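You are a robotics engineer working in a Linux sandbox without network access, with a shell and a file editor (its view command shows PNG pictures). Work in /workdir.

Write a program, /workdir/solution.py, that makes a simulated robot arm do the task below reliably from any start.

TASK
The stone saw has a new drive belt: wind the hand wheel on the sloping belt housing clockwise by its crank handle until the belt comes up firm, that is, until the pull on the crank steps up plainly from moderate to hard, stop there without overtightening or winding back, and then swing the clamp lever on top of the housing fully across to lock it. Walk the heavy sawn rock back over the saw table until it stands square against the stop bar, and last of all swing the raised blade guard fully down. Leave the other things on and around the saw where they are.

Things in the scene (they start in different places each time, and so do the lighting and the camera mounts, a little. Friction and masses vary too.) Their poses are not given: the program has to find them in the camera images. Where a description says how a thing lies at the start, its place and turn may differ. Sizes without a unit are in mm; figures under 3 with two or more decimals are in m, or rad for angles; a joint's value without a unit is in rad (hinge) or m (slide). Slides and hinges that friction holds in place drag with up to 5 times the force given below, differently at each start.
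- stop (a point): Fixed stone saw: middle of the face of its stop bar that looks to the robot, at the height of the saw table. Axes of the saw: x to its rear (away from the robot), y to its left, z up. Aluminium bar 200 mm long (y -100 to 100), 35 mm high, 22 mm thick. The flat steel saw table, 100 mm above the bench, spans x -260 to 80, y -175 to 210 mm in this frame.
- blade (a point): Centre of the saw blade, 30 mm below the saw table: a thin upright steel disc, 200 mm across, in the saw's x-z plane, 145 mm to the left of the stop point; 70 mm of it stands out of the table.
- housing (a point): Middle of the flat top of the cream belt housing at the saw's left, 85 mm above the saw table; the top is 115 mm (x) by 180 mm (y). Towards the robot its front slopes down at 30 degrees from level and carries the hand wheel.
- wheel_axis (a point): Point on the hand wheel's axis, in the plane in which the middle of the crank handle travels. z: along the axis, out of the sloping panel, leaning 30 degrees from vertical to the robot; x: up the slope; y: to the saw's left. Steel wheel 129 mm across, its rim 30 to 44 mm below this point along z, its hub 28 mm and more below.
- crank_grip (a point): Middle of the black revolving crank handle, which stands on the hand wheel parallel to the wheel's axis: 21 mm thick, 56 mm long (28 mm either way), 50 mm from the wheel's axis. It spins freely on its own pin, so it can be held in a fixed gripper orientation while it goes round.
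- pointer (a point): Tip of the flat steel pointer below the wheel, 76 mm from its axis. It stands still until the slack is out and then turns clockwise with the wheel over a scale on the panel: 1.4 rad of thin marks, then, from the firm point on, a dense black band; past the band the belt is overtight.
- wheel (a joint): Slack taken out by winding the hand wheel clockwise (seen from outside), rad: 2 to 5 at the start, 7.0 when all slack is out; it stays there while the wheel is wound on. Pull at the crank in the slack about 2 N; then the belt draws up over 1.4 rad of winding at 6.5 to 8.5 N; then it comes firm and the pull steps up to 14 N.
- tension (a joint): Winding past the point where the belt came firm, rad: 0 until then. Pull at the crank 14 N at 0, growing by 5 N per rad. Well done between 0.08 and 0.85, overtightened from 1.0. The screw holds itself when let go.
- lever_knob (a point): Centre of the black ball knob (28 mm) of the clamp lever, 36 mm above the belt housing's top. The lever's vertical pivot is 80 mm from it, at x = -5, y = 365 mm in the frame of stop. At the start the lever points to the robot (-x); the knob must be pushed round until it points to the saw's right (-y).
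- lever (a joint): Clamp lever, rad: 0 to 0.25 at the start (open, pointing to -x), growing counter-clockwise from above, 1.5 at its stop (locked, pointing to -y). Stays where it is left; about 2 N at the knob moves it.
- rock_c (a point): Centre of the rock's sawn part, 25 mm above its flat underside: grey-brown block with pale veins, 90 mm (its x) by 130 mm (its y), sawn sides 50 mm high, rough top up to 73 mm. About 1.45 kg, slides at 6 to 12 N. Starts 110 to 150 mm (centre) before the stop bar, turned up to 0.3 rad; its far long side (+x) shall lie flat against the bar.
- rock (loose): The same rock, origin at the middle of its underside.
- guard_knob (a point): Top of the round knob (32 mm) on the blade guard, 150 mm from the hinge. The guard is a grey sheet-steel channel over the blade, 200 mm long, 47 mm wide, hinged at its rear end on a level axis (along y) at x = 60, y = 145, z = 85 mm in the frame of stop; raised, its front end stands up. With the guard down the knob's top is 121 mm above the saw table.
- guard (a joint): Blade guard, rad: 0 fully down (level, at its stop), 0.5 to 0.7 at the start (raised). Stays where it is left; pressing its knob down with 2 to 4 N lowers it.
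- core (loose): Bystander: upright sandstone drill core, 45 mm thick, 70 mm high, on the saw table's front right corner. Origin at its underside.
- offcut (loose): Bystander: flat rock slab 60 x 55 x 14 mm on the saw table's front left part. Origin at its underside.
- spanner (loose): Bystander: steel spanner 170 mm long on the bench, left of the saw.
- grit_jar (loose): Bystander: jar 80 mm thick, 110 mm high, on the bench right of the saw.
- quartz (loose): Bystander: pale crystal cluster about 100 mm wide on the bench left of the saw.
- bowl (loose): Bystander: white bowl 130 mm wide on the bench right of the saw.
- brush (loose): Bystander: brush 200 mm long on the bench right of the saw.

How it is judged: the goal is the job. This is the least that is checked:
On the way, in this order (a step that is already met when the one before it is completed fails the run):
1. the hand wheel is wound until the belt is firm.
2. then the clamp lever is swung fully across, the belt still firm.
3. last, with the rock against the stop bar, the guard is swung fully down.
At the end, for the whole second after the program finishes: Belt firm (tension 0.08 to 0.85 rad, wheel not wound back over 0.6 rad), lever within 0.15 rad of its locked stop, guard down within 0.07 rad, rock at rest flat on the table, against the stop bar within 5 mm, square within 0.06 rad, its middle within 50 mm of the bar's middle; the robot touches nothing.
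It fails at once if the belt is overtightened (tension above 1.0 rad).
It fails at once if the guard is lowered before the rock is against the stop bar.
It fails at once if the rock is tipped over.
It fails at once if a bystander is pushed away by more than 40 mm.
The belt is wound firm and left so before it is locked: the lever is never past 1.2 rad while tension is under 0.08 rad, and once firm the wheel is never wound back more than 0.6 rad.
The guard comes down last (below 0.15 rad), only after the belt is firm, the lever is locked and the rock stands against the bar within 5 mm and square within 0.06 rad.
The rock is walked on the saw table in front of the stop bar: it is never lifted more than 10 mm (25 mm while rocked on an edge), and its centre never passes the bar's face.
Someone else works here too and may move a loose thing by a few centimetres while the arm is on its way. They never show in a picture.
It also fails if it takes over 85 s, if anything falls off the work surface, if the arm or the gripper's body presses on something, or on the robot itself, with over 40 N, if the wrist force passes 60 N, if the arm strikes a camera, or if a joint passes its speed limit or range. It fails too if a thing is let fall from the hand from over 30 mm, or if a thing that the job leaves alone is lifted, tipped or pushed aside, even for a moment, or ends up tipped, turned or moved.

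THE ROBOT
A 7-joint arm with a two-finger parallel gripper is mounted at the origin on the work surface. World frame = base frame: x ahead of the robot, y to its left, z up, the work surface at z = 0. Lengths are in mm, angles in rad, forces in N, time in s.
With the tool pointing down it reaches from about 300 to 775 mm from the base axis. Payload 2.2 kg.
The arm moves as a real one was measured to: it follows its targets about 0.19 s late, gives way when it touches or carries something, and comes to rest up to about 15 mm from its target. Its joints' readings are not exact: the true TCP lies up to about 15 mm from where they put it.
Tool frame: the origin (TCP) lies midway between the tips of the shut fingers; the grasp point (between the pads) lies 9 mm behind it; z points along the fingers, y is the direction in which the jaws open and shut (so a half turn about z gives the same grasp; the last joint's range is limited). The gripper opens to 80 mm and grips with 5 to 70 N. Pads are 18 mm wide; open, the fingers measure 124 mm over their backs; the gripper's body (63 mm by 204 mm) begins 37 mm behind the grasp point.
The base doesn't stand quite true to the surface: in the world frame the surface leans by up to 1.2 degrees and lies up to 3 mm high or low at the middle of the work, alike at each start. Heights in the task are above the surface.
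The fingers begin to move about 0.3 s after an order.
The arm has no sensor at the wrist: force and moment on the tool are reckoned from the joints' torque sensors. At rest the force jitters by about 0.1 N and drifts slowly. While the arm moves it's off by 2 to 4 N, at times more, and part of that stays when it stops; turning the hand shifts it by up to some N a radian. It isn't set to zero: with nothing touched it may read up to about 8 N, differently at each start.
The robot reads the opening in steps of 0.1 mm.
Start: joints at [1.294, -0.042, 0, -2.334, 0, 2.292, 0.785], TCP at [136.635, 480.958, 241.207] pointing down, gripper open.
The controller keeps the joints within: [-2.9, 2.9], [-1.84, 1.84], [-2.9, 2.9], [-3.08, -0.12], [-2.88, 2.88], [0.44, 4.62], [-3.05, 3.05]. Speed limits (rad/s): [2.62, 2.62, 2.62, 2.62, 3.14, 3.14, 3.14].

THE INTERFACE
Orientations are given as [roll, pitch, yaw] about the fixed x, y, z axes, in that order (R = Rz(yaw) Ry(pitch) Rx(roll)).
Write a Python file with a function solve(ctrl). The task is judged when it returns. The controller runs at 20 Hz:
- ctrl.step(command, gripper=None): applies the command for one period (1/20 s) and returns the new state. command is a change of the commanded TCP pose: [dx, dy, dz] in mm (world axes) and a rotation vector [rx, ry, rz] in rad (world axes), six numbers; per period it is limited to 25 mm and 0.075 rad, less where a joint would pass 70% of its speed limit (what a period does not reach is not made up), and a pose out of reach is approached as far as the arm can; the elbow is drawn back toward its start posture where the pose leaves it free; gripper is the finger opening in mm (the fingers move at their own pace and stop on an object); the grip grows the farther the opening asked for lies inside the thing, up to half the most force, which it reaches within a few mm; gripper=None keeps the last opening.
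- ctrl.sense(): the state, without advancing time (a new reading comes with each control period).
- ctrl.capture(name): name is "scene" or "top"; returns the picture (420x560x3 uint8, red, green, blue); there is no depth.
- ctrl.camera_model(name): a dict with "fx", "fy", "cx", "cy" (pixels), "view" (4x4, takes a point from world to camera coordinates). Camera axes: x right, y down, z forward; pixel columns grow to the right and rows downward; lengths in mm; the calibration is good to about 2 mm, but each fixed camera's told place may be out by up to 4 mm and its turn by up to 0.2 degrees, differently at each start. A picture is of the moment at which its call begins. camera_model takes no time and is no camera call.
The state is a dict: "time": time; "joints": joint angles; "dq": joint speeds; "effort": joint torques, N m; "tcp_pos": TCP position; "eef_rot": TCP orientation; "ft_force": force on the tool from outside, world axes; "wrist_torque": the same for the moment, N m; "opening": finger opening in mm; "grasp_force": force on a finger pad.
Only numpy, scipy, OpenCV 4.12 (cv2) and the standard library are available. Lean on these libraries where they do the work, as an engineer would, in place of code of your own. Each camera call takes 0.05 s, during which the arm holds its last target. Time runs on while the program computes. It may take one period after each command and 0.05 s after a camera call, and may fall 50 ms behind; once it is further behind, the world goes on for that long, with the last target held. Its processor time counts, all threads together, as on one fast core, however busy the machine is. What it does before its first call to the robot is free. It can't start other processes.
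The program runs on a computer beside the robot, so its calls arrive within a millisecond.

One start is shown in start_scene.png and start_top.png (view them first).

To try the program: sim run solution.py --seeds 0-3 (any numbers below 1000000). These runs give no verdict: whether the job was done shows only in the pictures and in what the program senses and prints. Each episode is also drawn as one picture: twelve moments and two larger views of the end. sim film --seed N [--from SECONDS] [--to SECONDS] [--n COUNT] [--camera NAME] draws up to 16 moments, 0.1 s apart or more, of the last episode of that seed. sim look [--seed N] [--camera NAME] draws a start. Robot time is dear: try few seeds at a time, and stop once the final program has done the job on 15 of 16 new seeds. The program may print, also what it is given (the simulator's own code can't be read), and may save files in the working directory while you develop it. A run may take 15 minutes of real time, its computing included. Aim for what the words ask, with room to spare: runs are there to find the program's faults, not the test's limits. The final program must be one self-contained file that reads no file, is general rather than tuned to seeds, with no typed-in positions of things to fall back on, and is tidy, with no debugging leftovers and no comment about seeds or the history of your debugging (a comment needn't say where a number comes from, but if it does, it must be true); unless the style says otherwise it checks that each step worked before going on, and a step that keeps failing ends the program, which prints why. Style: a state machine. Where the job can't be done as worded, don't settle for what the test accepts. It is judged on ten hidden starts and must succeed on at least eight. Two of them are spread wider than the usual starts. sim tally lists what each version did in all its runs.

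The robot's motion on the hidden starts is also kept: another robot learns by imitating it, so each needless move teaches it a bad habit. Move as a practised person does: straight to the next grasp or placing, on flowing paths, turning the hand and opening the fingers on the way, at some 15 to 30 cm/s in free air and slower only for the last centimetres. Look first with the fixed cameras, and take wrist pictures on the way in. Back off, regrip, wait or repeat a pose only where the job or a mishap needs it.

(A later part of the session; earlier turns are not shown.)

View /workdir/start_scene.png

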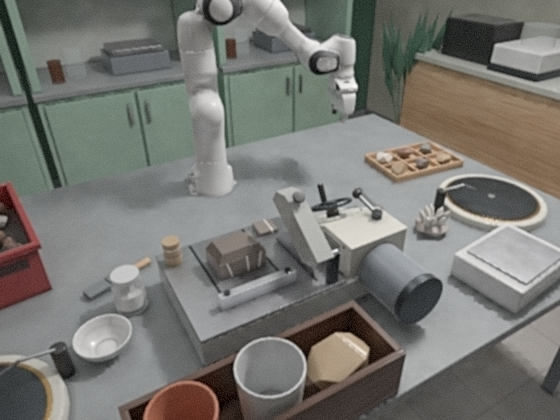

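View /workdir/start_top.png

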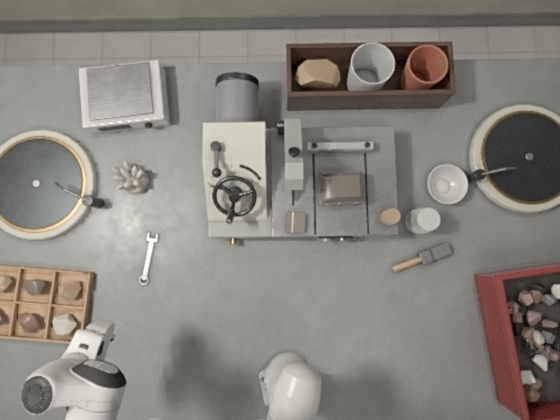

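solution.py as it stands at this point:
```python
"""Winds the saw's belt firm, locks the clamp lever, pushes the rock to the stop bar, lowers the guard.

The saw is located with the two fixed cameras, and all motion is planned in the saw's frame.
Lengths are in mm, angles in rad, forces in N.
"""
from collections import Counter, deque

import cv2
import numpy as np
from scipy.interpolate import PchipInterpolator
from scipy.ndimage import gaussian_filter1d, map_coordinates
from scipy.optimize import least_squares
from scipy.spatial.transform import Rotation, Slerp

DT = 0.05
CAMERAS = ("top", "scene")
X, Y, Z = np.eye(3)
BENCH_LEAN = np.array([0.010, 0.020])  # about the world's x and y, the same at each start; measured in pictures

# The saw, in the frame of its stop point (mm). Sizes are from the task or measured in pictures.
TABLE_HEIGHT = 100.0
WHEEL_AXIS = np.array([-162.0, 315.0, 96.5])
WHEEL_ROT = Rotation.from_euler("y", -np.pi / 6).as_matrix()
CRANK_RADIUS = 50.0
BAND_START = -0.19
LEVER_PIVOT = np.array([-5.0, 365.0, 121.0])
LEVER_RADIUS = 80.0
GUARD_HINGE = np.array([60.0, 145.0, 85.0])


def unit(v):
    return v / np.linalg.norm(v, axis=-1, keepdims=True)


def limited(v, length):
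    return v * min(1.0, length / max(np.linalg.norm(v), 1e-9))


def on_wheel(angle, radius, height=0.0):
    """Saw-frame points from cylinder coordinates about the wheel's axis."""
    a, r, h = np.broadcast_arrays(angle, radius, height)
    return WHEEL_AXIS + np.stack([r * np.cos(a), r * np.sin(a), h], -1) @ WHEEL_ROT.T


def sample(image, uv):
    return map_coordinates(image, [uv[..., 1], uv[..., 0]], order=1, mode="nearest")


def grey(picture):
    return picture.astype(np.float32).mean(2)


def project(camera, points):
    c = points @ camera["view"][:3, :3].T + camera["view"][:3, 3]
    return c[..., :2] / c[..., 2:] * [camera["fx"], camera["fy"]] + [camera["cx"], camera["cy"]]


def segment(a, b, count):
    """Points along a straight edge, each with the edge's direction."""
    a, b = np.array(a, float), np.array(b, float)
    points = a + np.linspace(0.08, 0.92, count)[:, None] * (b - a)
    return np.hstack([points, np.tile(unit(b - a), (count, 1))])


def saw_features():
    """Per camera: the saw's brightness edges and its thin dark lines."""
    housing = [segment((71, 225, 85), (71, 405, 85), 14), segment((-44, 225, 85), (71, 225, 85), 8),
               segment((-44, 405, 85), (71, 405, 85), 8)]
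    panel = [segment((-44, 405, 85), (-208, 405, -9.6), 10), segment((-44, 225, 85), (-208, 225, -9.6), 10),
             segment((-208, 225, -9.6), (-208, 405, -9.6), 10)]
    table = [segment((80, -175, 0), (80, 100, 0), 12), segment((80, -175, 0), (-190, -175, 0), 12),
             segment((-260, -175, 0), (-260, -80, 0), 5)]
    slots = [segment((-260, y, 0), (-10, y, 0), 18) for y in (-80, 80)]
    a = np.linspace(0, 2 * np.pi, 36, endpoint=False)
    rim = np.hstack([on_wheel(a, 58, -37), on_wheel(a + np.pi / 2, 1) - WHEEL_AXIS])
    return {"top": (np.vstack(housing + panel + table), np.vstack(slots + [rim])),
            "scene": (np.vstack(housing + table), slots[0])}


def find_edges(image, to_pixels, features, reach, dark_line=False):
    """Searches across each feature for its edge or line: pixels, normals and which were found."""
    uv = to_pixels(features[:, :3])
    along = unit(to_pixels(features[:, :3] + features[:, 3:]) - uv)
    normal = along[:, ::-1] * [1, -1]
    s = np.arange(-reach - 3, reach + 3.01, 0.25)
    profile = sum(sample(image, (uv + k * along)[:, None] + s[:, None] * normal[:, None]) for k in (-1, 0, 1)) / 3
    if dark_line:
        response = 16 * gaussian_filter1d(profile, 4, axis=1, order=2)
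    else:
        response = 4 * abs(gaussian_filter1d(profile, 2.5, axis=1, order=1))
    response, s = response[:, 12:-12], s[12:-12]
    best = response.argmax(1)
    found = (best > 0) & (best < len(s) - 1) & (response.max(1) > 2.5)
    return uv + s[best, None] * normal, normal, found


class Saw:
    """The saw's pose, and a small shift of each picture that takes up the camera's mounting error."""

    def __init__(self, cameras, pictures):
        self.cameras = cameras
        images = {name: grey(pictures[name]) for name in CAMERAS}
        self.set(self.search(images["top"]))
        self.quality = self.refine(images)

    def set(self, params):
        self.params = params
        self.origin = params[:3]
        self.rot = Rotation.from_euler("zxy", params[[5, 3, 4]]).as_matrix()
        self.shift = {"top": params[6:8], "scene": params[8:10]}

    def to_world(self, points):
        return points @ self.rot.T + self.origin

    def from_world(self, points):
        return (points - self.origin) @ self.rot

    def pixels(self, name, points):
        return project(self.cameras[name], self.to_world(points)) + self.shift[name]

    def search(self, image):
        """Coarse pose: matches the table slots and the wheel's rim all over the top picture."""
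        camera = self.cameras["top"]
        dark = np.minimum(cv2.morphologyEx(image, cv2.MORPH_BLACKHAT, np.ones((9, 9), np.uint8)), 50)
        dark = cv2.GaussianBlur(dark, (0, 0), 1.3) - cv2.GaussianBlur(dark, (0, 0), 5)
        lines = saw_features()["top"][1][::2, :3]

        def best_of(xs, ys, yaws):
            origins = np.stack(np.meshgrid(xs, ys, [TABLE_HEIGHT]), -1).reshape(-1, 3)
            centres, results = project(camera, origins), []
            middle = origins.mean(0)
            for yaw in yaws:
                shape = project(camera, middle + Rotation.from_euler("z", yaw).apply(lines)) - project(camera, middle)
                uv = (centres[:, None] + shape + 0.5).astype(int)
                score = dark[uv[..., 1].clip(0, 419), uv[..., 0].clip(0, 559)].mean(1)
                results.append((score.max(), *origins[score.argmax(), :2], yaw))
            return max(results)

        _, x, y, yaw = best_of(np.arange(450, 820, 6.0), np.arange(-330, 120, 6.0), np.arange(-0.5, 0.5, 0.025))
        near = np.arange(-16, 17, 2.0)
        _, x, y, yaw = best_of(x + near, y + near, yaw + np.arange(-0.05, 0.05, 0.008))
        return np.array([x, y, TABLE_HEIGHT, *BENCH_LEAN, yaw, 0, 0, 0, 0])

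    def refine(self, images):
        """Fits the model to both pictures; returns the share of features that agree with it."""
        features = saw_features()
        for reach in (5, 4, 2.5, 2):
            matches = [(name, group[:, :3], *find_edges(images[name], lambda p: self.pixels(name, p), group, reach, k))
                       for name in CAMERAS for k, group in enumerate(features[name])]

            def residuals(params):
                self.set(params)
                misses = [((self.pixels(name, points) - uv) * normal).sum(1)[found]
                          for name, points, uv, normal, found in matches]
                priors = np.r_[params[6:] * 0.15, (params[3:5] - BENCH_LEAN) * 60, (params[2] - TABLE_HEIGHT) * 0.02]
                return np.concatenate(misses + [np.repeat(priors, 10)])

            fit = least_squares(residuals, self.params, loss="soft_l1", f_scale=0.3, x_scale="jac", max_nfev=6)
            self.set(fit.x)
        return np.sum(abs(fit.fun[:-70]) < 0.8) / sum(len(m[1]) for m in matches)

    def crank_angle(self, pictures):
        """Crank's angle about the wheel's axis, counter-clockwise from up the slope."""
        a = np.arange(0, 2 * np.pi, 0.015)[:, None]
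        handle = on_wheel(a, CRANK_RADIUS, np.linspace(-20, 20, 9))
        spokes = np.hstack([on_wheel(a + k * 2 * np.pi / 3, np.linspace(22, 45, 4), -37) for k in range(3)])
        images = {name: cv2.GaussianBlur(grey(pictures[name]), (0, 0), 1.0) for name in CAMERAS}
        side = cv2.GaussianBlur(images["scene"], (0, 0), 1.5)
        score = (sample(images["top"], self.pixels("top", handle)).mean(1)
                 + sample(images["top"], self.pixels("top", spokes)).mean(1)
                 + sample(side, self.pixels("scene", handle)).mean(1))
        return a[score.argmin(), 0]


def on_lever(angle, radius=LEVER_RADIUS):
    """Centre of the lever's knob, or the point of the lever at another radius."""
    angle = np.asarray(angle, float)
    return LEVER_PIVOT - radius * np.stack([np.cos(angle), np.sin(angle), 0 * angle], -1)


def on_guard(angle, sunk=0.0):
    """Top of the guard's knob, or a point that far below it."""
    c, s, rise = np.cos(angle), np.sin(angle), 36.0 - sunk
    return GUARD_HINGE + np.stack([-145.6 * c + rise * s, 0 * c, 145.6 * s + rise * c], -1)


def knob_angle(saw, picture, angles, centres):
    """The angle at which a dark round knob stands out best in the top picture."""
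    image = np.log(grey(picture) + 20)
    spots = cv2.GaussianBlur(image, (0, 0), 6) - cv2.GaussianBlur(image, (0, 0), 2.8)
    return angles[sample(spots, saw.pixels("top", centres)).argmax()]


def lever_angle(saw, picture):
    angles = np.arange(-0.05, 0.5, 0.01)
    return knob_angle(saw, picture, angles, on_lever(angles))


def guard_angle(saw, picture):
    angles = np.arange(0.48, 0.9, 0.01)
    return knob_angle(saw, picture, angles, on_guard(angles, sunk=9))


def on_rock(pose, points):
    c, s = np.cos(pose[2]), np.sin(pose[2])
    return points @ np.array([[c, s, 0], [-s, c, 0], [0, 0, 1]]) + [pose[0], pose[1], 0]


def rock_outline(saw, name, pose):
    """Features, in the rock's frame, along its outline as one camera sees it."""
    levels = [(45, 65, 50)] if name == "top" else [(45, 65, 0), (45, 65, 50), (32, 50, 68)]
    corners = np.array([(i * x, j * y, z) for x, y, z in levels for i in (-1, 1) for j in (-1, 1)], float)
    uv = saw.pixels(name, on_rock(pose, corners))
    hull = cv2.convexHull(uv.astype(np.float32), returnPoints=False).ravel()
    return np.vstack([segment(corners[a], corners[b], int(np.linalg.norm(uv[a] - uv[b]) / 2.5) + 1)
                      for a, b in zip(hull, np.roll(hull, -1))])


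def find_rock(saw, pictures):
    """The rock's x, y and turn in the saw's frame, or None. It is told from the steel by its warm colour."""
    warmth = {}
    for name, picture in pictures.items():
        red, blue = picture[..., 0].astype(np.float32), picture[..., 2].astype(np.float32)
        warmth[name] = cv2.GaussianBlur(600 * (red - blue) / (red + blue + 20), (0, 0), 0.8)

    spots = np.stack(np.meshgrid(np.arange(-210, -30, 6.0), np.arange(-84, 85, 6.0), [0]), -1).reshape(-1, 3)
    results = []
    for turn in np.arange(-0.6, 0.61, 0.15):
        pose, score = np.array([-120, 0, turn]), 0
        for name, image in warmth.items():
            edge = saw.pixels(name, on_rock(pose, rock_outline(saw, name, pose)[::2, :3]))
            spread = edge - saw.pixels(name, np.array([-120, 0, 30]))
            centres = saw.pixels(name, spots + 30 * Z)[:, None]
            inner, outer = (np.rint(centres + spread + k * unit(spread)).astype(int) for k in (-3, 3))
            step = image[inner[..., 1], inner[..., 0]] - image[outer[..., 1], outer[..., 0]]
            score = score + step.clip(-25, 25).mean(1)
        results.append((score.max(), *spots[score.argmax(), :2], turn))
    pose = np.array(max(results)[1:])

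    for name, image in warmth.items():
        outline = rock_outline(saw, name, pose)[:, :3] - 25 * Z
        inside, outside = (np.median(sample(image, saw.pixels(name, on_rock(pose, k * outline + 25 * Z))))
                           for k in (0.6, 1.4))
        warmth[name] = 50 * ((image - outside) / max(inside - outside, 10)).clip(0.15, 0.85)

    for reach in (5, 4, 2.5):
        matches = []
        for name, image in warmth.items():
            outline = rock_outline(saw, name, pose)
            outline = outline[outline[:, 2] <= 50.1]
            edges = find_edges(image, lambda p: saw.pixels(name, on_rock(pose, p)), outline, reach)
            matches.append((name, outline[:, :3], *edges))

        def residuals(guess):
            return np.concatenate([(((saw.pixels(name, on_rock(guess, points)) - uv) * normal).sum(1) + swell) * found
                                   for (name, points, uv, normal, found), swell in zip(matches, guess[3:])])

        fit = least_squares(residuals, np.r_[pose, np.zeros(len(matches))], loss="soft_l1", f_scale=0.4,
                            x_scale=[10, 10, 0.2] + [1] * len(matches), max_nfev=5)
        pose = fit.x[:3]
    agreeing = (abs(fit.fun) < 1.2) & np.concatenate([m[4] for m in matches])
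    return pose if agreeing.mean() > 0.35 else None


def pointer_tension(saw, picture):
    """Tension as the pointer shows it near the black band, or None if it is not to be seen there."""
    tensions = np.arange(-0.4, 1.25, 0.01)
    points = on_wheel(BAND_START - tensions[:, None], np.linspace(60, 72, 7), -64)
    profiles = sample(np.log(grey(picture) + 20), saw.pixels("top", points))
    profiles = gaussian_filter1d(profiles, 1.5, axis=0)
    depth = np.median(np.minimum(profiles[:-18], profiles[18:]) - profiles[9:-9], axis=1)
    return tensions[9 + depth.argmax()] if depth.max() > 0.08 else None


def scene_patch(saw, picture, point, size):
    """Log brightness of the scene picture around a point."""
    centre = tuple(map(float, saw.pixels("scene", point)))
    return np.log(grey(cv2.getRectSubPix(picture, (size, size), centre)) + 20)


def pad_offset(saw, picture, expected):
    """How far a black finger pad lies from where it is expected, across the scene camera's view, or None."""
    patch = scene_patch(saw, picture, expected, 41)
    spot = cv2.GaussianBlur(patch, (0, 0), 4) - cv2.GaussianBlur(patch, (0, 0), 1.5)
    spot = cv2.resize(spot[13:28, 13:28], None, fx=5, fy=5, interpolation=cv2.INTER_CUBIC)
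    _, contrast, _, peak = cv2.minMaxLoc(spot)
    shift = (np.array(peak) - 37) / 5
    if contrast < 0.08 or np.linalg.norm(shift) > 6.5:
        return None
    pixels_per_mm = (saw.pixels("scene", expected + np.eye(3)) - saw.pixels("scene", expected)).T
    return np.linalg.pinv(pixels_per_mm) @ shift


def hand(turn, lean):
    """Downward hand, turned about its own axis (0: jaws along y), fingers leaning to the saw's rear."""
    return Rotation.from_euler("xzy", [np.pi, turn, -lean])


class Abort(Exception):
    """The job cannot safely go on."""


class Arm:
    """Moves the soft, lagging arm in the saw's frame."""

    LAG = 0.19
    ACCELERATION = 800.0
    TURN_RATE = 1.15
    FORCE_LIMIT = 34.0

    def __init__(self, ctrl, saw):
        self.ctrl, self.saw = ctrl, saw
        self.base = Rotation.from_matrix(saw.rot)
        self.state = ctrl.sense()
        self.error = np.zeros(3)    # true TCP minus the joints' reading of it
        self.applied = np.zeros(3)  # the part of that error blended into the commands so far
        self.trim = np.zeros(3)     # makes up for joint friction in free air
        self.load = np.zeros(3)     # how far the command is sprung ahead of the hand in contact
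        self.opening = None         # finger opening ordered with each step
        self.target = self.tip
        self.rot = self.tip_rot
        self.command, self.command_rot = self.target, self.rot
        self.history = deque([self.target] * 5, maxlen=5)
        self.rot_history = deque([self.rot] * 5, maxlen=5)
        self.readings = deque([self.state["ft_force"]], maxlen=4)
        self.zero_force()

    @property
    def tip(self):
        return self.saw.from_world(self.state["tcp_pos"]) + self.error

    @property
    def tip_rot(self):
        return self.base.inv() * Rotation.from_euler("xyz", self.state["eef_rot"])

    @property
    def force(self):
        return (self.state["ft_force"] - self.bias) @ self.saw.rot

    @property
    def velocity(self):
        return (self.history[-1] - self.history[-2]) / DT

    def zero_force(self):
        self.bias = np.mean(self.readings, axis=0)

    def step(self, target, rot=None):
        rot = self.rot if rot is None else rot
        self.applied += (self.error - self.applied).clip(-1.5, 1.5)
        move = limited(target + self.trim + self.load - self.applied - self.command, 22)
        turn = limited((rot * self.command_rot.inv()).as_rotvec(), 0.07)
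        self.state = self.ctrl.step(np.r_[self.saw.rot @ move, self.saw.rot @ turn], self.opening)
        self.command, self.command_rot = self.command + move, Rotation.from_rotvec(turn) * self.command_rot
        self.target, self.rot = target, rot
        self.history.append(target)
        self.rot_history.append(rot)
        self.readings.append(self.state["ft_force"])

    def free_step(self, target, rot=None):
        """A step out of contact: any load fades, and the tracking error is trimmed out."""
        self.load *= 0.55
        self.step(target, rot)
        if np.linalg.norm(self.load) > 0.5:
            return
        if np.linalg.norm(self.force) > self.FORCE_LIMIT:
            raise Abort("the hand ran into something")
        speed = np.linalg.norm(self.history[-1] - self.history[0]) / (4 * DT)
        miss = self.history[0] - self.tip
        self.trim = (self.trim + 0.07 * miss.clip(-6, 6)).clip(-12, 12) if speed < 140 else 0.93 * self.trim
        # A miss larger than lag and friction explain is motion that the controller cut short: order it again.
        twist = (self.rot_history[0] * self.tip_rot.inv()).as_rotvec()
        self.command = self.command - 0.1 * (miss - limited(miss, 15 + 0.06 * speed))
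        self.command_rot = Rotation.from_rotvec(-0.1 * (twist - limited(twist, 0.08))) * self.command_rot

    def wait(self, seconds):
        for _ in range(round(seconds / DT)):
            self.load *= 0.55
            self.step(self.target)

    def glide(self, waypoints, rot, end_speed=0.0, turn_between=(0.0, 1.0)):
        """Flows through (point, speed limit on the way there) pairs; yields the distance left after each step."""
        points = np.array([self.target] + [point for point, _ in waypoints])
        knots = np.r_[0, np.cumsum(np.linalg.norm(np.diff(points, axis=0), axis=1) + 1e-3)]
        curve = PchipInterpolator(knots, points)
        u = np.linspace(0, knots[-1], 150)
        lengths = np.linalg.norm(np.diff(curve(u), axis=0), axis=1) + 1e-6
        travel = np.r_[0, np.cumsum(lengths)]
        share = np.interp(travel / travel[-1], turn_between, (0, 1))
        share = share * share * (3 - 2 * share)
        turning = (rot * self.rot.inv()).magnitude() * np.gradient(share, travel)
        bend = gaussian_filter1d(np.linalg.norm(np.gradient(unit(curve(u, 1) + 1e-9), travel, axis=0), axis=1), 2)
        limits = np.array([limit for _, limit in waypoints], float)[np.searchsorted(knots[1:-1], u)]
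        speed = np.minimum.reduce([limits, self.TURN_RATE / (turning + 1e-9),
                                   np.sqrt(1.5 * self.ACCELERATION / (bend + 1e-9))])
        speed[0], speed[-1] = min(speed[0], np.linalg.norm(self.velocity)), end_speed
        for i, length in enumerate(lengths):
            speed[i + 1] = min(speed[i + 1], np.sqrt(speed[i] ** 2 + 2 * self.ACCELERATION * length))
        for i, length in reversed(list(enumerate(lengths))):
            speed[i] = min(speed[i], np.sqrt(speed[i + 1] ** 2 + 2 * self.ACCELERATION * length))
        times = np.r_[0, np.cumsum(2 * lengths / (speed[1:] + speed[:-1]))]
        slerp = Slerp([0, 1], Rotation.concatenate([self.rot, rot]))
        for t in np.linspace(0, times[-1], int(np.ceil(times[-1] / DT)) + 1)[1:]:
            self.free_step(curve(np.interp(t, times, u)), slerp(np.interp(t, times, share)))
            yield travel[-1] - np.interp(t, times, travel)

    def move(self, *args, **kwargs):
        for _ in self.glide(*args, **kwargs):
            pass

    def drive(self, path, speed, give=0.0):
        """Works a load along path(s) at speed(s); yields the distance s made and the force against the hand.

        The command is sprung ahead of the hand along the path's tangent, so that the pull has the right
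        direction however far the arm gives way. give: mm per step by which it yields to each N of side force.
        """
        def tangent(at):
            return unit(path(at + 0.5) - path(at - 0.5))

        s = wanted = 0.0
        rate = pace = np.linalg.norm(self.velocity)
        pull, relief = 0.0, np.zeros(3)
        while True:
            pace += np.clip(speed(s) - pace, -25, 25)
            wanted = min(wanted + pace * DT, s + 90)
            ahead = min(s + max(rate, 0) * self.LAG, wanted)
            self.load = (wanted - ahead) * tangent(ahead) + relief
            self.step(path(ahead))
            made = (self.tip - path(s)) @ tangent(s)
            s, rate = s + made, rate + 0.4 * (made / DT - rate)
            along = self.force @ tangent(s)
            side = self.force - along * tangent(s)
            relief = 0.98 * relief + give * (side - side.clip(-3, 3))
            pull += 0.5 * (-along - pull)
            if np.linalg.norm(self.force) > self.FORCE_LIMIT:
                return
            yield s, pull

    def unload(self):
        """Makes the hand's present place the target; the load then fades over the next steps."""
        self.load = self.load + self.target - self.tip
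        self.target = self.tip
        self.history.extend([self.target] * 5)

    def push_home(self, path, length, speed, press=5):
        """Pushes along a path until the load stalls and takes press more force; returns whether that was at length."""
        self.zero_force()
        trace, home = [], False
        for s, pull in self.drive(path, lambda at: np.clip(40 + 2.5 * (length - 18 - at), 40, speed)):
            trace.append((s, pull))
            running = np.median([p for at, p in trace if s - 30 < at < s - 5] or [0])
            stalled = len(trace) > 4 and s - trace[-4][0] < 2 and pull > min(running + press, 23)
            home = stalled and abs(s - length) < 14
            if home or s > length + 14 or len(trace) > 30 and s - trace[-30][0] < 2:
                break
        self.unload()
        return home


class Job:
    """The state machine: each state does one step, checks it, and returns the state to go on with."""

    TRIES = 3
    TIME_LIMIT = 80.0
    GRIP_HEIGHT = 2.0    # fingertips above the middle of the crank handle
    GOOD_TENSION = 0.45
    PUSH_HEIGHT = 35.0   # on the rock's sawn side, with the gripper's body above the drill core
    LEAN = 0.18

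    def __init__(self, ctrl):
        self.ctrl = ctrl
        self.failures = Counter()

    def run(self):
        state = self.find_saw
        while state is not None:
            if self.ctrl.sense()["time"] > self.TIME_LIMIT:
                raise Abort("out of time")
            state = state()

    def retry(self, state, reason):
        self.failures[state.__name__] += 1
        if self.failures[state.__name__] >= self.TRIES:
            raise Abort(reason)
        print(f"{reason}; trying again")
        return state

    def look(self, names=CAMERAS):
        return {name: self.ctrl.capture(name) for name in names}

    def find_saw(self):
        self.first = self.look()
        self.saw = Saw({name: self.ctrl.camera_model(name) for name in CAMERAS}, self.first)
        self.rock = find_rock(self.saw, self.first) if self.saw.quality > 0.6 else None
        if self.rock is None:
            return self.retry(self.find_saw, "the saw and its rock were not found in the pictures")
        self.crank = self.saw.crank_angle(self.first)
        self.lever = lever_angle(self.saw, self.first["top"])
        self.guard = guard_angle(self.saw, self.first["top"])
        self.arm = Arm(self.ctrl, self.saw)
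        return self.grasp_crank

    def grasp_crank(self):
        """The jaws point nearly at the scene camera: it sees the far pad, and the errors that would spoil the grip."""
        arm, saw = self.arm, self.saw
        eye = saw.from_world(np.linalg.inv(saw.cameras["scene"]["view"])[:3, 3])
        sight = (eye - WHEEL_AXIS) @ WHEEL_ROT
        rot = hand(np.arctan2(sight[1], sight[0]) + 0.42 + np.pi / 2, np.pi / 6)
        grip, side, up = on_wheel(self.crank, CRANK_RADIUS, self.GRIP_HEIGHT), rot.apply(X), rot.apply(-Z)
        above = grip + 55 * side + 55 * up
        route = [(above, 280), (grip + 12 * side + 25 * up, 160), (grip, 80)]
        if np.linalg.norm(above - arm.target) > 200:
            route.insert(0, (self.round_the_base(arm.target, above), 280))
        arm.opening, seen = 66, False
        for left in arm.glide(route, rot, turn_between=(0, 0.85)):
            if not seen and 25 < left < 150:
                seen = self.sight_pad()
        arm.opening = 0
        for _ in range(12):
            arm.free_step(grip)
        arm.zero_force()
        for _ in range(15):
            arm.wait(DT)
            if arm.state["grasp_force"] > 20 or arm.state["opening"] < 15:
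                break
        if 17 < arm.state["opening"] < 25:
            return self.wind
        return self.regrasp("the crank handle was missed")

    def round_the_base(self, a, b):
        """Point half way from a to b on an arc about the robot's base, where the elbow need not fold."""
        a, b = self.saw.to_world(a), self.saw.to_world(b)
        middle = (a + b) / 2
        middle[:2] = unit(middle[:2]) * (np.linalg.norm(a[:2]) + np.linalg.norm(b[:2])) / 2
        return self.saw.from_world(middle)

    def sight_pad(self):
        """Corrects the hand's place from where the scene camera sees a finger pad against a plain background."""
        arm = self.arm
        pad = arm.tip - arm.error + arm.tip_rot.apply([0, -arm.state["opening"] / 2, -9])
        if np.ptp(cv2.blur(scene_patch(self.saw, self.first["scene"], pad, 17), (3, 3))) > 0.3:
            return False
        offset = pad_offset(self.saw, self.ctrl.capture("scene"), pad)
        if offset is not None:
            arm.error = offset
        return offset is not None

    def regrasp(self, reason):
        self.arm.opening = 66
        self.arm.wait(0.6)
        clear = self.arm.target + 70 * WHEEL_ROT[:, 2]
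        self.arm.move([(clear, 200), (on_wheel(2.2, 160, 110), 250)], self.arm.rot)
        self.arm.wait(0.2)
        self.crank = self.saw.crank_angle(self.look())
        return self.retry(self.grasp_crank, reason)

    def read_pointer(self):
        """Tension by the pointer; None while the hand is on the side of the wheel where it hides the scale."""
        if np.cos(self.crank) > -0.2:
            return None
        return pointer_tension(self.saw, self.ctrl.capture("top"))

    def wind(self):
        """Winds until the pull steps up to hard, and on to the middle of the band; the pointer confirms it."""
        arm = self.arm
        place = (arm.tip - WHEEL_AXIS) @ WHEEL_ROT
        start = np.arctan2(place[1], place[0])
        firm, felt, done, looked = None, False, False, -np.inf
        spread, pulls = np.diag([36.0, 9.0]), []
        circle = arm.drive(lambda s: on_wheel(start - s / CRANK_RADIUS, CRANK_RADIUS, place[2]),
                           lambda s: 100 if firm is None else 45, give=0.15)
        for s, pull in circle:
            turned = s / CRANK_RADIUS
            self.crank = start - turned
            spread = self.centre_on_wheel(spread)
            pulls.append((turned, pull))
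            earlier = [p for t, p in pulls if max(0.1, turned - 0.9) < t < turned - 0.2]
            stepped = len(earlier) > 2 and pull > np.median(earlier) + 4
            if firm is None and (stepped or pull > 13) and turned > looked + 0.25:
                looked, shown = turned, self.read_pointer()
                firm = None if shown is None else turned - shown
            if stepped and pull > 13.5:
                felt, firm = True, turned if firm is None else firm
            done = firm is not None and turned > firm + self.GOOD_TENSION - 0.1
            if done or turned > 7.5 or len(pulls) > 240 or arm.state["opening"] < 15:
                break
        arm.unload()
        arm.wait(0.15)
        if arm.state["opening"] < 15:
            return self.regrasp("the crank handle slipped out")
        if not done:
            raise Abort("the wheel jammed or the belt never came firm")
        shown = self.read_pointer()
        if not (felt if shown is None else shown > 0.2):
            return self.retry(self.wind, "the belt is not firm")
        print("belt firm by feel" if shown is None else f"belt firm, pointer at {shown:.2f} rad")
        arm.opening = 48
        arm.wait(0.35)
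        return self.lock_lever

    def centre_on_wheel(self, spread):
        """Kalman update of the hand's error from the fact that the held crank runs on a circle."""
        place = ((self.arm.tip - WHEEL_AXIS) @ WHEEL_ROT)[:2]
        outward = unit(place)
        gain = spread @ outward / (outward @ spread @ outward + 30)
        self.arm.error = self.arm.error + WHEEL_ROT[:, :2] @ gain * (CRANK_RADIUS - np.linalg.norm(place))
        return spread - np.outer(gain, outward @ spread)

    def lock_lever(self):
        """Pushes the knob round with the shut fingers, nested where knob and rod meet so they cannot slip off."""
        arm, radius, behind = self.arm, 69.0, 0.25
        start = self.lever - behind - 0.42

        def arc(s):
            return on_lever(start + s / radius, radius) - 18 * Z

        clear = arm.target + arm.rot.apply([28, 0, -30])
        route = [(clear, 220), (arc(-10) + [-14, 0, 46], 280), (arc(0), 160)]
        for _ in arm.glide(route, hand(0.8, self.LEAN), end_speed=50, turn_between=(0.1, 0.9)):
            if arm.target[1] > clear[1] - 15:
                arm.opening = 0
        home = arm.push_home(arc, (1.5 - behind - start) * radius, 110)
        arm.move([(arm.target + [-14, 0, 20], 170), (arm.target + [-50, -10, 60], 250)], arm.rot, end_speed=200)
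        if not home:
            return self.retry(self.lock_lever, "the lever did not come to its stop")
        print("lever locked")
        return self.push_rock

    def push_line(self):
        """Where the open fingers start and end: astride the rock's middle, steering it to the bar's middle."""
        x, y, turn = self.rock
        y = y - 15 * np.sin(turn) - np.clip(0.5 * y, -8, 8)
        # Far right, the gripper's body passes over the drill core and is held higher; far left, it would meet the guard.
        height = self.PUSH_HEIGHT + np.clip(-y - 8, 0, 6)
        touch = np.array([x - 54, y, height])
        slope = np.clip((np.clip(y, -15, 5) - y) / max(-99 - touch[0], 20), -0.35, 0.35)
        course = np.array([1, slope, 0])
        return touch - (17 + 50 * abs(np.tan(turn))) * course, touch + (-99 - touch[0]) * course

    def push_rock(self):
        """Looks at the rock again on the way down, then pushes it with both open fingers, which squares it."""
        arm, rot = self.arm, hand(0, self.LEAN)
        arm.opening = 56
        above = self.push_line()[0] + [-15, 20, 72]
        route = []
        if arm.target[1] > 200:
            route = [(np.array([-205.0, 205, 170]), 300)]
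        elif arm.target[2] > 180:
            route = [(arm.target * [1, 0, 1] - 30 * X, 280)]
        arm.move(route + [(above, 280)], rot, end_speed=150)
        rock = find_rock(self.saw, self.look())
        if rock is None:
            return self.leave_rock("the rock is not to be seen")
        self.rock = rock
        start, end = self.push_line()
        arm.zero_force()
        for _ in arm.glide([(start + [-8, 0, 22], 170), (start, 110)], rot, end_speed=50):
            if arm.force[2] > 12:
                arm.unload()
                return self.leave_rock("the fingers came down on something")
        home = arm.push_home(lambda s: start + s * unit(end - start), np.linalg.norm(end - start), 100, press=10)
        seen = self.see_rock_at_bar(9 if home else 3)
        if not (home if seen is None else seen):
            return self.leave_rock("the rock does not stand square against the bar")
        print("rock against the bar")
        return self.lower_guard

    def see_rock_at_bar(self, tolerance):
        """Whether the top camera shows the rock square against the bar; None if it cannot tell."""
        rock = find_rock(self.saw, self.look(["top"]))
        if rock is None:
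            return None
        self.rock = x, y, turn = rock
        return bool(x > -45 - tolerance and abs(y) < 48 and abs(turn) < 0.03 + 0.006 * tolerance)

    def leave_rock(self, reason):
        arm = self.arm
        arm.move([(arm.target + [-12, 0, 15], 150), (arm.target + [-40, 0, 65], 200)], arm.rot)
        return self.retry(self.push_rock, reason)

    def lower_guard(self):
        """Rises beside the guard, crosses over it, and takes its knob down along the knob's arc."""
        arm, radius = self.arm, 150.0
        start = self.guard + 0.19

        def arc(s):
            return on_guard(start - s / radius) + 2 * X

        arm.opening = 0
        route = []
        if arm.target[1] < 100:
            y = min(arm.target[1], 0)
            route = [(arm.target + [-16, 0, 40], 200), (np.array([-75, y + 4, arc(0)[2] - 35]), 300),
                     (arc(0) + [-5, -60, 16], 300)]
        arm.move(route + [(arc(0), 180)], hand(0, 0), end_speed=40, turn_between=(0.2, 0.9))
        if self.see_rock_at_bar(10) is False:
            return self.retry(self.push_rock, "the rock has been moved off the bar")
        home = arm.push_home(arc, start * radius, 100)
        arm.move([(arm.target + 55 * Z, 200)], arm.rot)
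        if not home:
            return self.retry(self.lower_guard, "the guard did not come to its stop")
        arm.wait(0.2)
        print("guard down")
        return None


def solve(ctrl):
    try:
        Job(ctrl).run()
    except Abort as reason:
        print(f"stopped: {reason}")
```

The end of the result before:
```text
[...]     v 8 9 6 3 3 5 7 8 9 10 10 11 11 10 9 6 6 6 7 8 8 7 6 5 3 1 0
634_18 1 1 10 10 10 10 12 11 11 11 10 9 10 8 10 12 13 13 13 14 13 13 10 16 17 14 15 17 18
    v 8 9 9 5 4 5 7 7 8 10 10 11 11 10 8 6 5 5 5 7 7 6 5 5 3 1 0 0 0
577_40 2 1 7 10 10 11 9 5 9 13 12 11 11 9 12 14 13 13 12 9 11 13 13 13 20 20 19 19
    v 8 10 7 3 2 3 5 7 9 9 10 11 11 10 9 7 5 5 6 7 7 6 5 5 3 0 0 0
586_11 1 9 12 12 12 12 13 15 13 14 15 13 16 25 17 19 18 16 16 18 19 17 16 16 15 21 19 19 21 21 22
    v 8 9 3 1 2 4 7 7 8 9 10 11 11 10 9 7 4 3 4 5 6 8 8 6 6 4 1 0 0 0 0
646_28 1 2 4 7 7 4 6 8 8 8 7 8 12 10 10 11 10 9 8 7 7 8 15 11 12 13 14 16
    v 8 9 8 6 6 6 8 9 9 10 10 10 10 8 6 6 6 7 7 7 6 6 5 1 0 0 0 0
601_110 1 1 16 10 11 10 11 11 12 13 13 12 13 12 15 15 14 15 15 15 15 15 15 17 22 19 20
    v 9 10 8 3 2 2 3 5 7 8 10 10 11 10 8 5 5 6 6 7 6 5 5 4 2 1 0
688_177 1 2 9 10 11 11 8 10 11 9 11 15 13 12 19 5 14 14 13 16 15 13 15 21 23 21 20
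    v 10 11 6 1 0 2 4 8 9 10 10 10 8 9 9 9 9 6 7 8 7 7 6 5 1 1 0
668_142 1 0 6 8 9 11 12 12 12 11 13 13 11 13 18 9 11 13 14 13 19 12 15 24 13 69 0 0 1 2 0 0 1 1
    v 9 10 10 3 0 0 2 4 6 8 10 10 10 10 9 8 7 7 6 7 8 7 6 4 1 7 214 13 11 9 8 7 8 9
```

```bash
cd /workdir; python3 - <<'E'
s=open('solution.py').read()
def rep(a,b,n=1):
    global s
    assert s.count(a)==n,a
    s=s.replace(a,b)
rep("np.linalg.norm(self.force) > self.FORCE_LIMIT","self.overloaded",2)
rep('''    @property
    def velocity(self):''','''    @property
    def overloaded(self):
        """Whether the last two readings both pass the force limit; a single one is only a jolt."""
        return all(np.linalg.norm(f - self.bias) > self.FORCE_LIMIT for f in list(self.readings)[-2:])

    @property
    def velocity(self):''')
rep("FORCE_LIMIT = 34.0","FORCE_LIMIT = 32.0")
rep("[-50, -10, 60]","[-50, -3, 58]")
rep("route = [(np.array([-205.0, 205, 170]), 300)]","route = [(np.array([-160.0, 287, 168]), 300), (np.array([-222.0, 175, 158]), 300)]")
rep("        route = []\n        if arm.target[1] > 200:","        route = []\n        if arm.target[1] > 200:  # from the lever: round the front of the raised guard")
rep("        elif arm.target[2] > 180:","        elif arm.target[2] > 180:  # back from above the guard")
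rep("        # Far right, the gripper's body passes over the drill core and is held higher; far left, it would meet the guard.\n","        # Off to the right, the gripper's body passes over the drill core, so it is held higher there.\n")
open('solution.py','w').write(s)
E
sed -n '265,760p' solution.py; awk 'length>120' solution.py; cat solution.py tail.py > dev.py; sim run dev.py --seeds 30-32 | grep -v drawn; python3 clr.py 3; python3 rep.py 3
```

```text
def pointer_tension(saw, picture):
    """Tension as the pointer shows it near the black band, or None if it is not to be seen there."""
    tensions = np.arange(-0.4, 1.25, 0.01)
    points = on_wheel(BAND_START - tensions[:, None], np.linspace(60, 72, 7), -64)
    profiles = sample(np.log(grey(picture) + 20), saw.pixels("top", points))
    profiles = gaussian_filter1d(profiles, 1.5, axis=0)
    depth = np.median(np.minimum(profiles[:-18], profiles[18:]) - profiles[9:-9], axis=1)
    return tensions[9 + depth.argmax()] if depth.max() > 0.08 else None


def scene_patch(saw, picture, point, size):
    """Log brightness of the scene picture around a point."""
    centre = tuple(map(float, saw.pixels("scene", point)))
    return np.log(grey(cv2.getRectSubPix(picture, (size, size), centre)) + 20)


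def pad_offset(saw, picture, expected):
    """How far a black finger pad lies from where it is expected, across the scene camera's view, or None."""
    patch = scene_patch(saw, picture, expected, 41)
    spot = cv2.GaussianBlur(patch, (0, 0), 4) - cv2.GaussianBlur(patch, (0, 0), 1.5)
    spot = cv2.resize(spot[13:28, 13:28], None, fx=5, fy=5, interpolation=cv2.INTER_CUBIC)
    _, contrast, _, peak = cv2.minMaxLoc(spot)
    shift = (np.array(peak) - 37) / 5
    if contrast < 0.08 or np.linalg.norm(shift) > 6.5:
        return None
    pixels_per_mm = (saw.pixels("scene", expected + np.eye(3)) - saw.pixels("scene", expected)).T
    return np.linalg.pinv(pixels_per_mm) @ shift


def hand(turn, lean):
    """Downward hand, turned about its own axis (0: jaws along y), fingers leaning to the saw's rear."""
    return Rotation.from_euler("xzy", [np.pi, turn, -lean])


class Abort(Exception):
    """The job cannot safely go on."""


class Arm:
    """Moves the soft, lagging arm in the saw's frame."""

    LAG = 0.19
    ACCELERATION = 800.0
    TURN_RATE = 1.15
    FORCE_LIMIT = 32.0

    def __init__(self, ctrl, saw):
        self.ctrl, self.saw = ctrl, saw
        self.base = Rotation.from_matrix(saw.rot)
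        self.state = ctrl.sense()
        self.error = np.zeros(3)    # true TCP minus the joints' reading of it
        self.applied = np.zeros(3)  # the part of that error blended into the commands so far
        self.trim = np.zeros(3)     # makes up for joint friction in free air
        self.load = np.zeros(3)     # how far the command is sprung ahead of the hand in contact
        self.opening = None         # finger opening ordered with each step
        self.target = self.tip
        self.rot = self.tip_rot
        self.command, self.command_rot = self.target, self.rot
        self.history = deque([self.target] * 5, maxlen=5)
        self.rot_history = deque([self.rot] * 5, maxlen=5)
        self.readings = deque([self.state["ft_force"]], maxlen=4)
        self.zero_force()

    @property
    def tip(self):
        return self.saw.from_world(self.state["tcp_pos"]) + self.error

    @property
    def tip_rot(self):
        return self.base.inv() * Rotation.from_euler("xyz", self.state["eef_rot"])

    @property
    def force(self):
        return (self.state["ft_force"] - self.bias) @ self.saw.rot

    @property
    def overloaded(self):
        """Whether the last two readings both pass the force limit; a single one is only a jolt."""
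        return all(np.linalg.norm(f - self.bias) > self.FORCE_LIMIT for f in list(self.readings)[-2:])

    @property
    def velocity(self):
        return (self.history[-1] - self.history[-2]) / DT

    def zero_force(self):
        self.bias = np.mean(self.readings, axis=0)

    def step(self, target, rot=None):
        rot = self.rot if rot is None else rot
        self.applied += (self.error - self.applied).clip(-1.5, 1.5)
        move = limited(target + self.trim + self.load - self.applied - self.command, 22)
        turn = limited((rot * self.command_rot.inv()).as_rotvec(), 0.07)
        self.state = self.ctrl.step(np.r_[self.saw.rot @ move, self.saw.rot @ turn], self.opening)
        self.command, self.command_rot = self.command + move, Rotation.from_rotvec(turn) * self.command_rot
        self.target, self.rot = target, rot
        self.history.append(target)
        self.rot_history.append(rot)
        self.readings.append(self.state["ft_force"])

    def free_step(self, target, rot=None):
        """A step out of contact: any load fades, and the tracking error is trimmed out."""
        self.load *= 0.55
        self.step(target, rot)
        if np.linalg.norm(self.load) > 0.5:
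            return
        if self.overloaded:
            raise Abort("the hand ran into something")
        speed = np.linalg.norm(self.history[-1] - self.history[0]) / (4 * DT)
        miss = self.history[0] - self.tip
        self.trim = (self.trim + 0.07 * miss.clip(-6, 6)).clip(-12, 12) if speed < 140 else 0.93 * self.trim
        # A miss larger than lag and friction explain is motion that the controller cut short: order it again.
        twist = (self.rot_history[0] * self.tip_rot.inv()).as_rotvec()
        self.command = self.command - 0.1 * (miss - limited(miss, 15 + 0.06 * speed))
        self.command_rot = Rotation.from_rotvec(-0.1 * (twist - limited(twist, 0.08))) * self.command_rot

    def wait(self, seconds):
        for _ in range(round(seconds / DT)):
            self.load *= 0.55
            self.step(self.target)

    def glide(self, waypoints, rot, end_speed=0.0, turn_between=(0.0, 1.0)):
        """Flows through (point, speed limit on the way there) pairs; yields the distance left after each step."""
        points = np.array([self.target] + [point for point, _ in waypoints])
        knots = np.r_[0, np.cumsum(np.linalg.norm(np.diff(points, axis=0), axis=1) + 1e-3)]
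        curve = PchipInterpolator(knots, points)
        u = np.linspace(0, knots[-1], 150)
        lengths = np.linalg.norm(np.diff(curve(u), axis=0), axis=1) + 1e-6
        travel = np.r_[0, np.cumsum(lengths)]
        share = np.interp(travel / travel[-1], turn_between, (0, 1))
        share = share * share * (3 - 2 * share)
        turning = (rot * self.rot.inv()).magnitude() * np.gradient(share, travel)
        bend = gaussian_filter1d(np.linalg.norm(np.gradient(unit(curve(u, 1) + 1e-9), travel, axis=0), axis=1), 2)
        limits = np.array([limit for _, limit in waypoints], float)[np.searchsorted(knots[1:-1], u)]
        speed = np.minimum.reduce([limits, self.TURN_RATE / (turning + 1e-9),
                                   np.sqrt(1.5 * self.ACCELERATION / (bend + 1e-9))])
        speed[0], speed[-1] = min(speed[0], np.linalg.norm(self.velocity)), end_speed
        for i, length in enumerate(lengths):
            speed[i + 1] = min(speed[i + 1], np.sqrt(speed[i] ** 2 + 2 * self.ACCELERATION * length))
        for i, length in reversed(list(enumerate(lengths))):
            speed[i] = min(speed[i], np.sqrt(speed[i + 1] ** 2 + 2 * self.ACCELERATION * length))
        times = np.r_[0, np.cumsum(2 * lengths / (speed[1:] + speed[:-1]))]
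        slerp = Slerp([0, 1], Rotation.concatenate([self.rot, rot]))
        for t in np.linspace(0, times[-1], int(np.ceil(times[-1] / DT)) + 1)[1:]:
            self.free_step(curve(np.interp(t, times, u)), slerp(np.interp(t, times, share)))
            yield travel[-1] - np.interp(t, times, travel)

    def move(self, *args, **kwargs):
        for _ in self.glide(*args, **kwargs):
            pass

    def drive(self, path, speed, give=0.0):
        """Works a load along path(s) at speed(s); yields the distance s made and the force against the hand.

        The command is sprung ahead of the hand along the path's tangent, so that the pull has the right
        direction however far the arm gives way. give: mm per step by which it yields to each N of side force.
        """
        def tangent(at):
            return unit(path(at + 0.5) - path(at - 0.5))

        s = wanted = 0.0
        rate = pace = np.linalg.norm(self.velocity)
        pull, relief = 0.0, np.zeros(3)
        while True:
            pace += np.clip(speed(s) - pace, -25, 25)
            wanted = min(wanted + pace * DT, s + 90)
            ahead = min(s + max(rate, 0) * self.LAG, wanted)
            self.load = (wanted - ahead) * tangent(ahead) + relief
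            self.step(path(ahead))
            made = (self.tip - path(s)) @ tangent(s)
            s, rate = s + made, rate + 0.4 * (made / DT - rate)
            along = self.force @ tangent(s)
            side = self.force - along * tangent(s)
            relief = 0.98 * relief + give * (side - side.clip(-3, 3))
            pull += 0.5 * (-along - pull)
            if self.overloaded:
                return
            yield s, pull

    def unload(self):
        """Makes the hand's present place the target; the load then fades over the next steps."""
        self.load = self.load + self.target - self.tip
        self.target = self.tip
        self.history.extend([self.target] * 5)

    def push_home(self, path, length, speed, press=5):
        """Pushes along a path until the load stalls and takes press more force; returns whether that was at length."""
        self.zero_force()
        trace, home = [], False
        for s, pull in self.drive(path, lambda at: np.clip(40 + 2.5 * (length - 18 - at), 40, speed)):
            trace.append((s, pull))
            running = np.median([p for at, p in trace if s - 30 < at < s - 5] or [0])
            stalled = len(trace) > 4 and s - trace[-4][0] < 2 and pull > min(running + press, 23)
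            home = stalled and abs(s - length) < 14
            if home or s > length + 14 or len(trace) > 30 and s - trace[-30][0] < 2:
                break
        self.unload()
        return home


class Job:
    """The state machine: each state does one step, checks it, and returns the state to go on with."""

    TRIES = 3
    TIME_LIMIT = 80.0
    GRIP_HEIGHT = 2.0    # fingertips above the middle of the crank handle
    GOOD_TENSION = 0.45
    PUSH_HEIGHT = 35.0   # on the rock's sawn side, with the gripper's body above the drill core
    LEAN = 0.18

    def __init__(self, ctrl):
        self.ctrl = ctrl
        self.failures = Counter()

    def run(self):
        state = self.find_saw
        while state is not None:
            if self.ctrl.sense()["time"] > self.TIME_LIMIT:
                raise Abort("out of time")
            state = state()

    def retry(self, state, reason):
        self.failures[state.__name__] += 1
        if self.failures[state.__name__] >= self.TRIES:
            raise Abort(reason)
        print(f"{reason}; trying again")
        return state

    def look(self, names=CAMERAS):
        return {name: self.ctrl.capture(name) for name in names}

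    def find_saw(self):
        self.first = self.look()
        self.saw = Saw({name: self.ctrl.camera_model(name) for name in CAMERAS}, self.first)
        self.rock = find_rock(self.saw, self.first) if self.saw.quality > 0.6 else None
        if self.rock is None:
            return self.retry(self.find_saw, "the saw and its rock were not found in the pictures")
        self.crank = self.saw.crank_angle(self.first)
        self.lever = lever_angle(self.saw, self.first["top"])
        self.guard = guard_angle(self.saw, self.first["top"])
        self.arm = Arm(self.ctrl, self.saw)
        return self.grasp_crank

    def grasp_crank(self):
        """The jaws point nearly at the scene camera: it sees the far pad, and the errors that would spoil the grip."""
        arm, saw = self.arm, self.saw
        eye = saw.from_world(np.linalg.inv(saw.cameras["scene"]["view"])[:3, 3])
        sight = (eye - WHEEL_AXIS) @ WHEEL_ROT
        rot = hand(np.arctan2(sight[1], sight[0]) + 0.42 + np.pi / 2, np.pi / 6)
        grip, side, up = on_wheel(self.crank, CRANK_RADIUS, self.GRIP_HEIGHT), rot.apply(X), rot.apply(-Z)
        above = grip + 55 * side + 55 * up
        route = [(above, 280), (grip + 12 * side + 25 * up, 160), (grip, 80)]
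        if np.linalg.norm(above - arm.target) > 200:
            route.insert(0, (self.round_the_base(arm.target, above), 280))
        arm.opening, seen = 66, False
        for left in arm.glide(route, rot, turn_between=(0, 0.85)):
            if not seen and 25 < left < 150:
                seen = self.sight_pad()
        arm.opening = 0
        for _ in range(12):
            arm.free_step(grip)
        arm.zero_force()
        for _ in range(15):
            arm.wait(DT)
            if arm.state["grasp_force"] > 20 or arm.state["opening"] < 15:
                break
        if 17 < arm.state["opening"] < 25:
            return self.wind
        return self.regrasp("the crank handle was missed")

    def round_the_base(self, a, b):
        """Point half way from a to b on an arc about the robot's base, where the elbow need not fold."""
        a, b = self.saw.to_world(a), self.saw.to_world(b)
        middle = (a + b) / 2
        middle[:2] = unit(middle[:2]) * (np.linalg.norm(a[:2]) + np.linalg.norm(b[:2])) / 2
        return self.saw.from_world(middle)

    def sight_pad(self):
        """Corrects the hand's place from where the scene camera sees a finger pad against a plain background."""
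        arm = self.arm
        pad = arm.tip - arm.error + arm.tip_rot.apply([0, -arm.state["opening"] / 2, -9])
        if np.ptp(cv2.blur(scene_patch(self.saw, self.first["scene"], pad, 17), (3, 3))) > 0.3:
            return False
        offset = pad_offset(self.saw, self.ctrl.capture("scene"), pad)
        if offset is not None:
            arm.error = offset
        return offset is not None

    def regrasp(self, reason):
        self.arm.opening = 66
        self.arm.wait(0.6)
        clear = self.arm.target + 70 * WHEEL_ROT[:, 2]
        self.arm.move([(clear, 200), (on_wheel(2.2, 160, 110), 250)], self.arm.rot)
        self.arm.wait(0.2)
        self.crank = self.saw.crank_angle(self.look())
        return self.retry(self.grasp_crank, reason)

    def read_pointer(self):
        """Tension by the pointer; None while the hand is on the side of the wheel where it hides the scale."""
        if np.cos(self.crank) > -0.2:
            return None
        return pointer_tension(self.saw, self.ctrl.capture("top"))

    def wind(self):
        """Winds until the pull steps up to hard, and on to the middle of the band; the pointer confirms it."""
        arm = self.arm
        place = (arm.tip - WHEEL_AXIS) @ WHEEL_ROT
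        start = np.arctan2(place[1], place[0])
        firm, felt, done, looked = None, False, False, -np.inf
        spread, pulls = np.diag([36.0, 9.0]), []
        circle = arm.drive(lambda s: on_wheel(start - s / CRANK_RADIUS, CRANK_RADIUS, place[2]),
                           lambda s: 100 if firm is None else 45, give=0.15)
        for s, pull in circle:
            turned = s / CRANK_RADIUS
            self.crank = start - turned
            spread = self.centre_on_wheel(spread)
            pulls.append((turned, pull))
            earlier = [p for t, p in pulls if max(0.1, turned - 0.9) < t < turned - 0.2]
            stepped = len(earlier) > 2 and pull > np.median(earlier) + 4
            if firm is None and (stepped or pull > 13) and turned > looked + 0.25:
                looked, shown = turned, self.read_pointer()
                firm = None if shown is None else turned - shown
            if stepped and pull > 13.5:
                felt, firm = True, turned if firm is None else firm
            done = firm is not None and turned > firm + self.GOOD_TENSION - 0.1
            if done or turned > 7.5 or len(pulls) > 240 or arm.state["opening"] < 15:
                break
        arm.unload()
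        arm.wait(0.15)
        if arm.state["opening"] < 15:
            return self.regrasp("the crank handle slipped out")
        if not done:
            raise Abort("the wheel jammed or the belt never came firm")
        shown = self.read_pointer()
        if not (felt if shown is None else shown > 0.2):
            return self.retry(self.wind, "the belt is not firm")
        print("belt firm by feel" if shown is None else f"belt firm, pointer at {shown:.2f} rad")
        arm.opening = 48
        arm.wait(0.35)
        return self.lock_lever

    def centre_on_wheel(self, spread):
        """Kalman update of the hand's error from the fact that the held crank runs on a circle."""
        place = ((self.arm.tip - WHEEL_AXIS) @ WHEEL_ROT)[:2]
        outward = unit(place)
        gain = spread @ outward / (outward @ spread @ outward + 30)
        self.arm.error = self.arm.error + WHEEL_ROT[:, :2] @ gain * (CRANK_RADIUS - np.linalg.norm(place))
        return spread - np.outer(gain, outward @ spread)

    def lock_lever(self):
        """Pushes the knob round with the shut fingers, nested where knob and rod meet so they cannot slip off."""
        arm, radius, behind = self.arm, 69.0, 0.25
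        start = self.lever - behind - 0.42

        def arc(s):
            return on_lever(start + s / radius, radius) - 18 * Z

        clear = arm.target + arm.rot.apply([28, 0, -30])
        route = [(clear, 220), (arc(-10) + [-14, 0, 46], 280), (arc(0), 160)]
        for _ in arm.glide(route, hand(0.8, self.LEAN), end_speed=50, turn_between=(0.1, 0.9)):
            if arm.target[1] > clear[1] - 15:
                arm.opening = 0
        home = arm.push_home(arc, (1.5 - behind - start) * radius, 110)
        arm.move([(arm.target + [-14, 0, 20], 170), (arm.target + [-50, -3, 58], 250)], arm.rot, end_speed=200)
        if not home:
            return self.retry(self.lock_lever, "the lever did not come to its stop")
        print("lever locked")
        return self.push_rock

    def push_line(self):
        """Where the open fingers start and end: astride the rock's middle, steering it to the bar's middle."""
        x, y, turn = self.rock
        y = y - 15 * np.sin(turn) - np.clip(0.5 * y, -8, 8)
        # Off to the right, the gripper's body passes over the drill core, so it is held higher there.
        height = self.PUSH_HEIGHT + np.clip(-y - 8, 0, 6)
        touch = np.array([x - 54, y, height])
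        slope = np.clip((np.clip(y, -15, 5) - y) / max(-99 - touch[0], 20), -0.35, 0.35)
        course = np.array([1, slope, 0])
        return touch - (17 + 50 * abs(np.tan(turn))) * course, touch + (-99 - touch[0]) * course

    def push_rock(self):
        """Looks at the rock again on the way down, then pushes it with both open fingers, which squares it."""
        arm, rot = self.arm, hand(0, self.LEAN)
        arm.opening = 56
        above = self.push_line()[0] + [-15, 20, 72]
        route = []
        if arm.target[1] > 200:  # from the lever: round the front of the raised guard
            route = [(np.array([-160.0, 287, 168]), 300), (np.array([-222.0, 175, 158]), 300)]
        elif arm.target[2] > 180:  # back from above the guard
            route = [(arm.target * [1, 0, 1] - 30 * X, 280)]
        arm.move(route + [(above, 280)], rot, end_speed=150)
        rock = find_rock(self.saw, self.look())
        if rock is None:
            return self.leave_rock("the rock is not to be seen")
        self.rock = rock
        start, end = self.push_line()
        arm.zero_force()
        for _ in arm.glide([(start + [-8, 0, 22], 170), (start, 110)], rot, end_speed=50):
            if arm.force[2] > 12:
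                arm.unload()
                return self.leave_rock("the fingers came down on something")
        home = arm.push_home(lambda s: start + s * unit(end - start), np.linalg.norm(end - start), 100, press=10)
        seen = self.see_rock_at_bar(9 if home else 3)
        if not (home if seen is None else seen):
            return self.leave_rock("the rock does not stand square against the bar")
        print("rock against the bar")
        return self.lower_guard

    def see_rock_at_bar(self, tolerance):
        """Whether the top camera shows the rock square against the bar; None if it cannot tell."""
        rock = find_rock(self.saw, self.look(["top"]))
        if rock is None:
            return None
        self.rock = x, y, turn = rock
        return bool(x > -45 - tolerance and abs(y) < 48 and abs(turn) < 0.03 + 0.006 * tolerance)

    def leave_rock(self, reason):
        arm = self.arm
        arm.move([(arm.target + [-12, 0, 15], 150), (arm.target + [-40, 0, 65], 200)], arm.rot)
        return self.retry(self.push_rock, reason)

    def lower_guard(self):
        """Rises beside the guard, crosses over it, and takes its knob down along the knob's arc."""
        arm, radius = self.arm, 150.0
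        start = self.guard + 0.19

        def arc(s):
            return on_guard(start - s / radius) + 2 * X

        arm.opening = 0
        route = []
        if arm.target[1] < 100:
            y = min(arm.target[1], 0)
            route = [(arm.target + [-16, 0, 40], 200), (np.array([-75, y + 4, arc(0)[2] - 35]), 300),
                     (arc(0) + [-5, -60, 16], 300)]
        arm.move(route + [(arc(0), 180)], hand(0, 0), end_speed=40, turn_between=(0.2, 0.9))
        if self.see_rock_at_bar(10) is False:
            return self.retry(self.push_rock, "the rock has been moved off the bar")
        home = arm.push_home(arc, start * radius, 100)
        arm.move([(arm.target + 55 * Z, 200)], arm.rot)
        if not home:
            return self.retry(self.lower_guard, "the guard did not come to its stop")
        arm.wait(0.2)
        print("guard down")
        return None


def solve(ctrl):
    try:
        Job(ctrl).run()
    except Abort as reason:
        print(f"stopped: {reason}")
seed 30: ran (17.88 s, 0.18 s of it while the program computed)
  peaks (forces smoothed over 0.04 s; joint_speed as a share of its limit): {'wrist_N': 1.54, 'joint_speed': 0.22}
  printed:
    the crank handle was missed; trying again
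    the crank handle was missed; trying again
    stopped: the crank handle was missed
    log 659_149 yaw 0.04 q 0.87 err [-2.  -7.3 -6.8]
seed 31: ran (21.82 s, 0.22 s of it while the program computed)
  peaks (forces smoothed over 0.04 s; joint_speed as a share of its limit): {'wrist_N': 19.65, 'joint_speed': 0.44}
  printed:
    belt firm, pointer at 0.47 rad
    lever locked
    rock against the bar
    guard down
    log 676_189 yaw -0.01 q 0.89 err [-4.9 -5.  -2.8]
seed 32: ran (20.42 s, 0.12 s of it while the program computed)
  peaks (forces smoothed over 0.04 s; joint_speed as a share of its limit): {'wrist_N': 27.73, 'joint_speed': 0.43}
  printed:
    belt firm, pointer at 0.47 rad
    lever locked
    rock against the bar
    guard down
    log 610_116 yaw -0.07 q 0.85 err [-11.   -4.9  -1.5]
3 run
659_149 guard 95 grasp_@14.0 | core 405 grasp_@14.0 | housing 71 grasp_@8.4 | wheel 30 grasp_@3.4 | knob 22 grasp_@4.8 |
676_189 guard 17 lower_@17.3 | core 14 push_r@15.3 | housing 14 lock_l@11.8 | wheel 18 lock_l@11.2 | knob 12 wind@6.3 | handle 37 lock_l@9.3 |
610_116 guard 14 push_r@14.1 | core 20 push_r@13.6 | housing 13 lock_l@10.6 | wheel 17 lock_l@9.9 | knob 13 wind@4.8 | handle 37 lock_l@7.9 |
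logs/659_149.pk yaw 0.04 T 16.4 crank 6.18 minq 0.35
  pad err [-5.2 -7.3 -4.8] final [-5.2 -7.3 -4.8] grip e [8.7 -0.24 -1.6] pad pics 7 free Fmax 3.4
Traceback (most recent call last):
  File "/workdir/rep.py", line 12, in <module>
    w=[l['time'] for l in L if l['ph']=='wind'];print('   pointer',[(t:=pointer_tension(s,p)) and round(float(t),2) for n,st,p in P if w[0]<=st['time']<=w[-1]])
                                                                                                                                       ~^^^
IndexError: list index out of range
```

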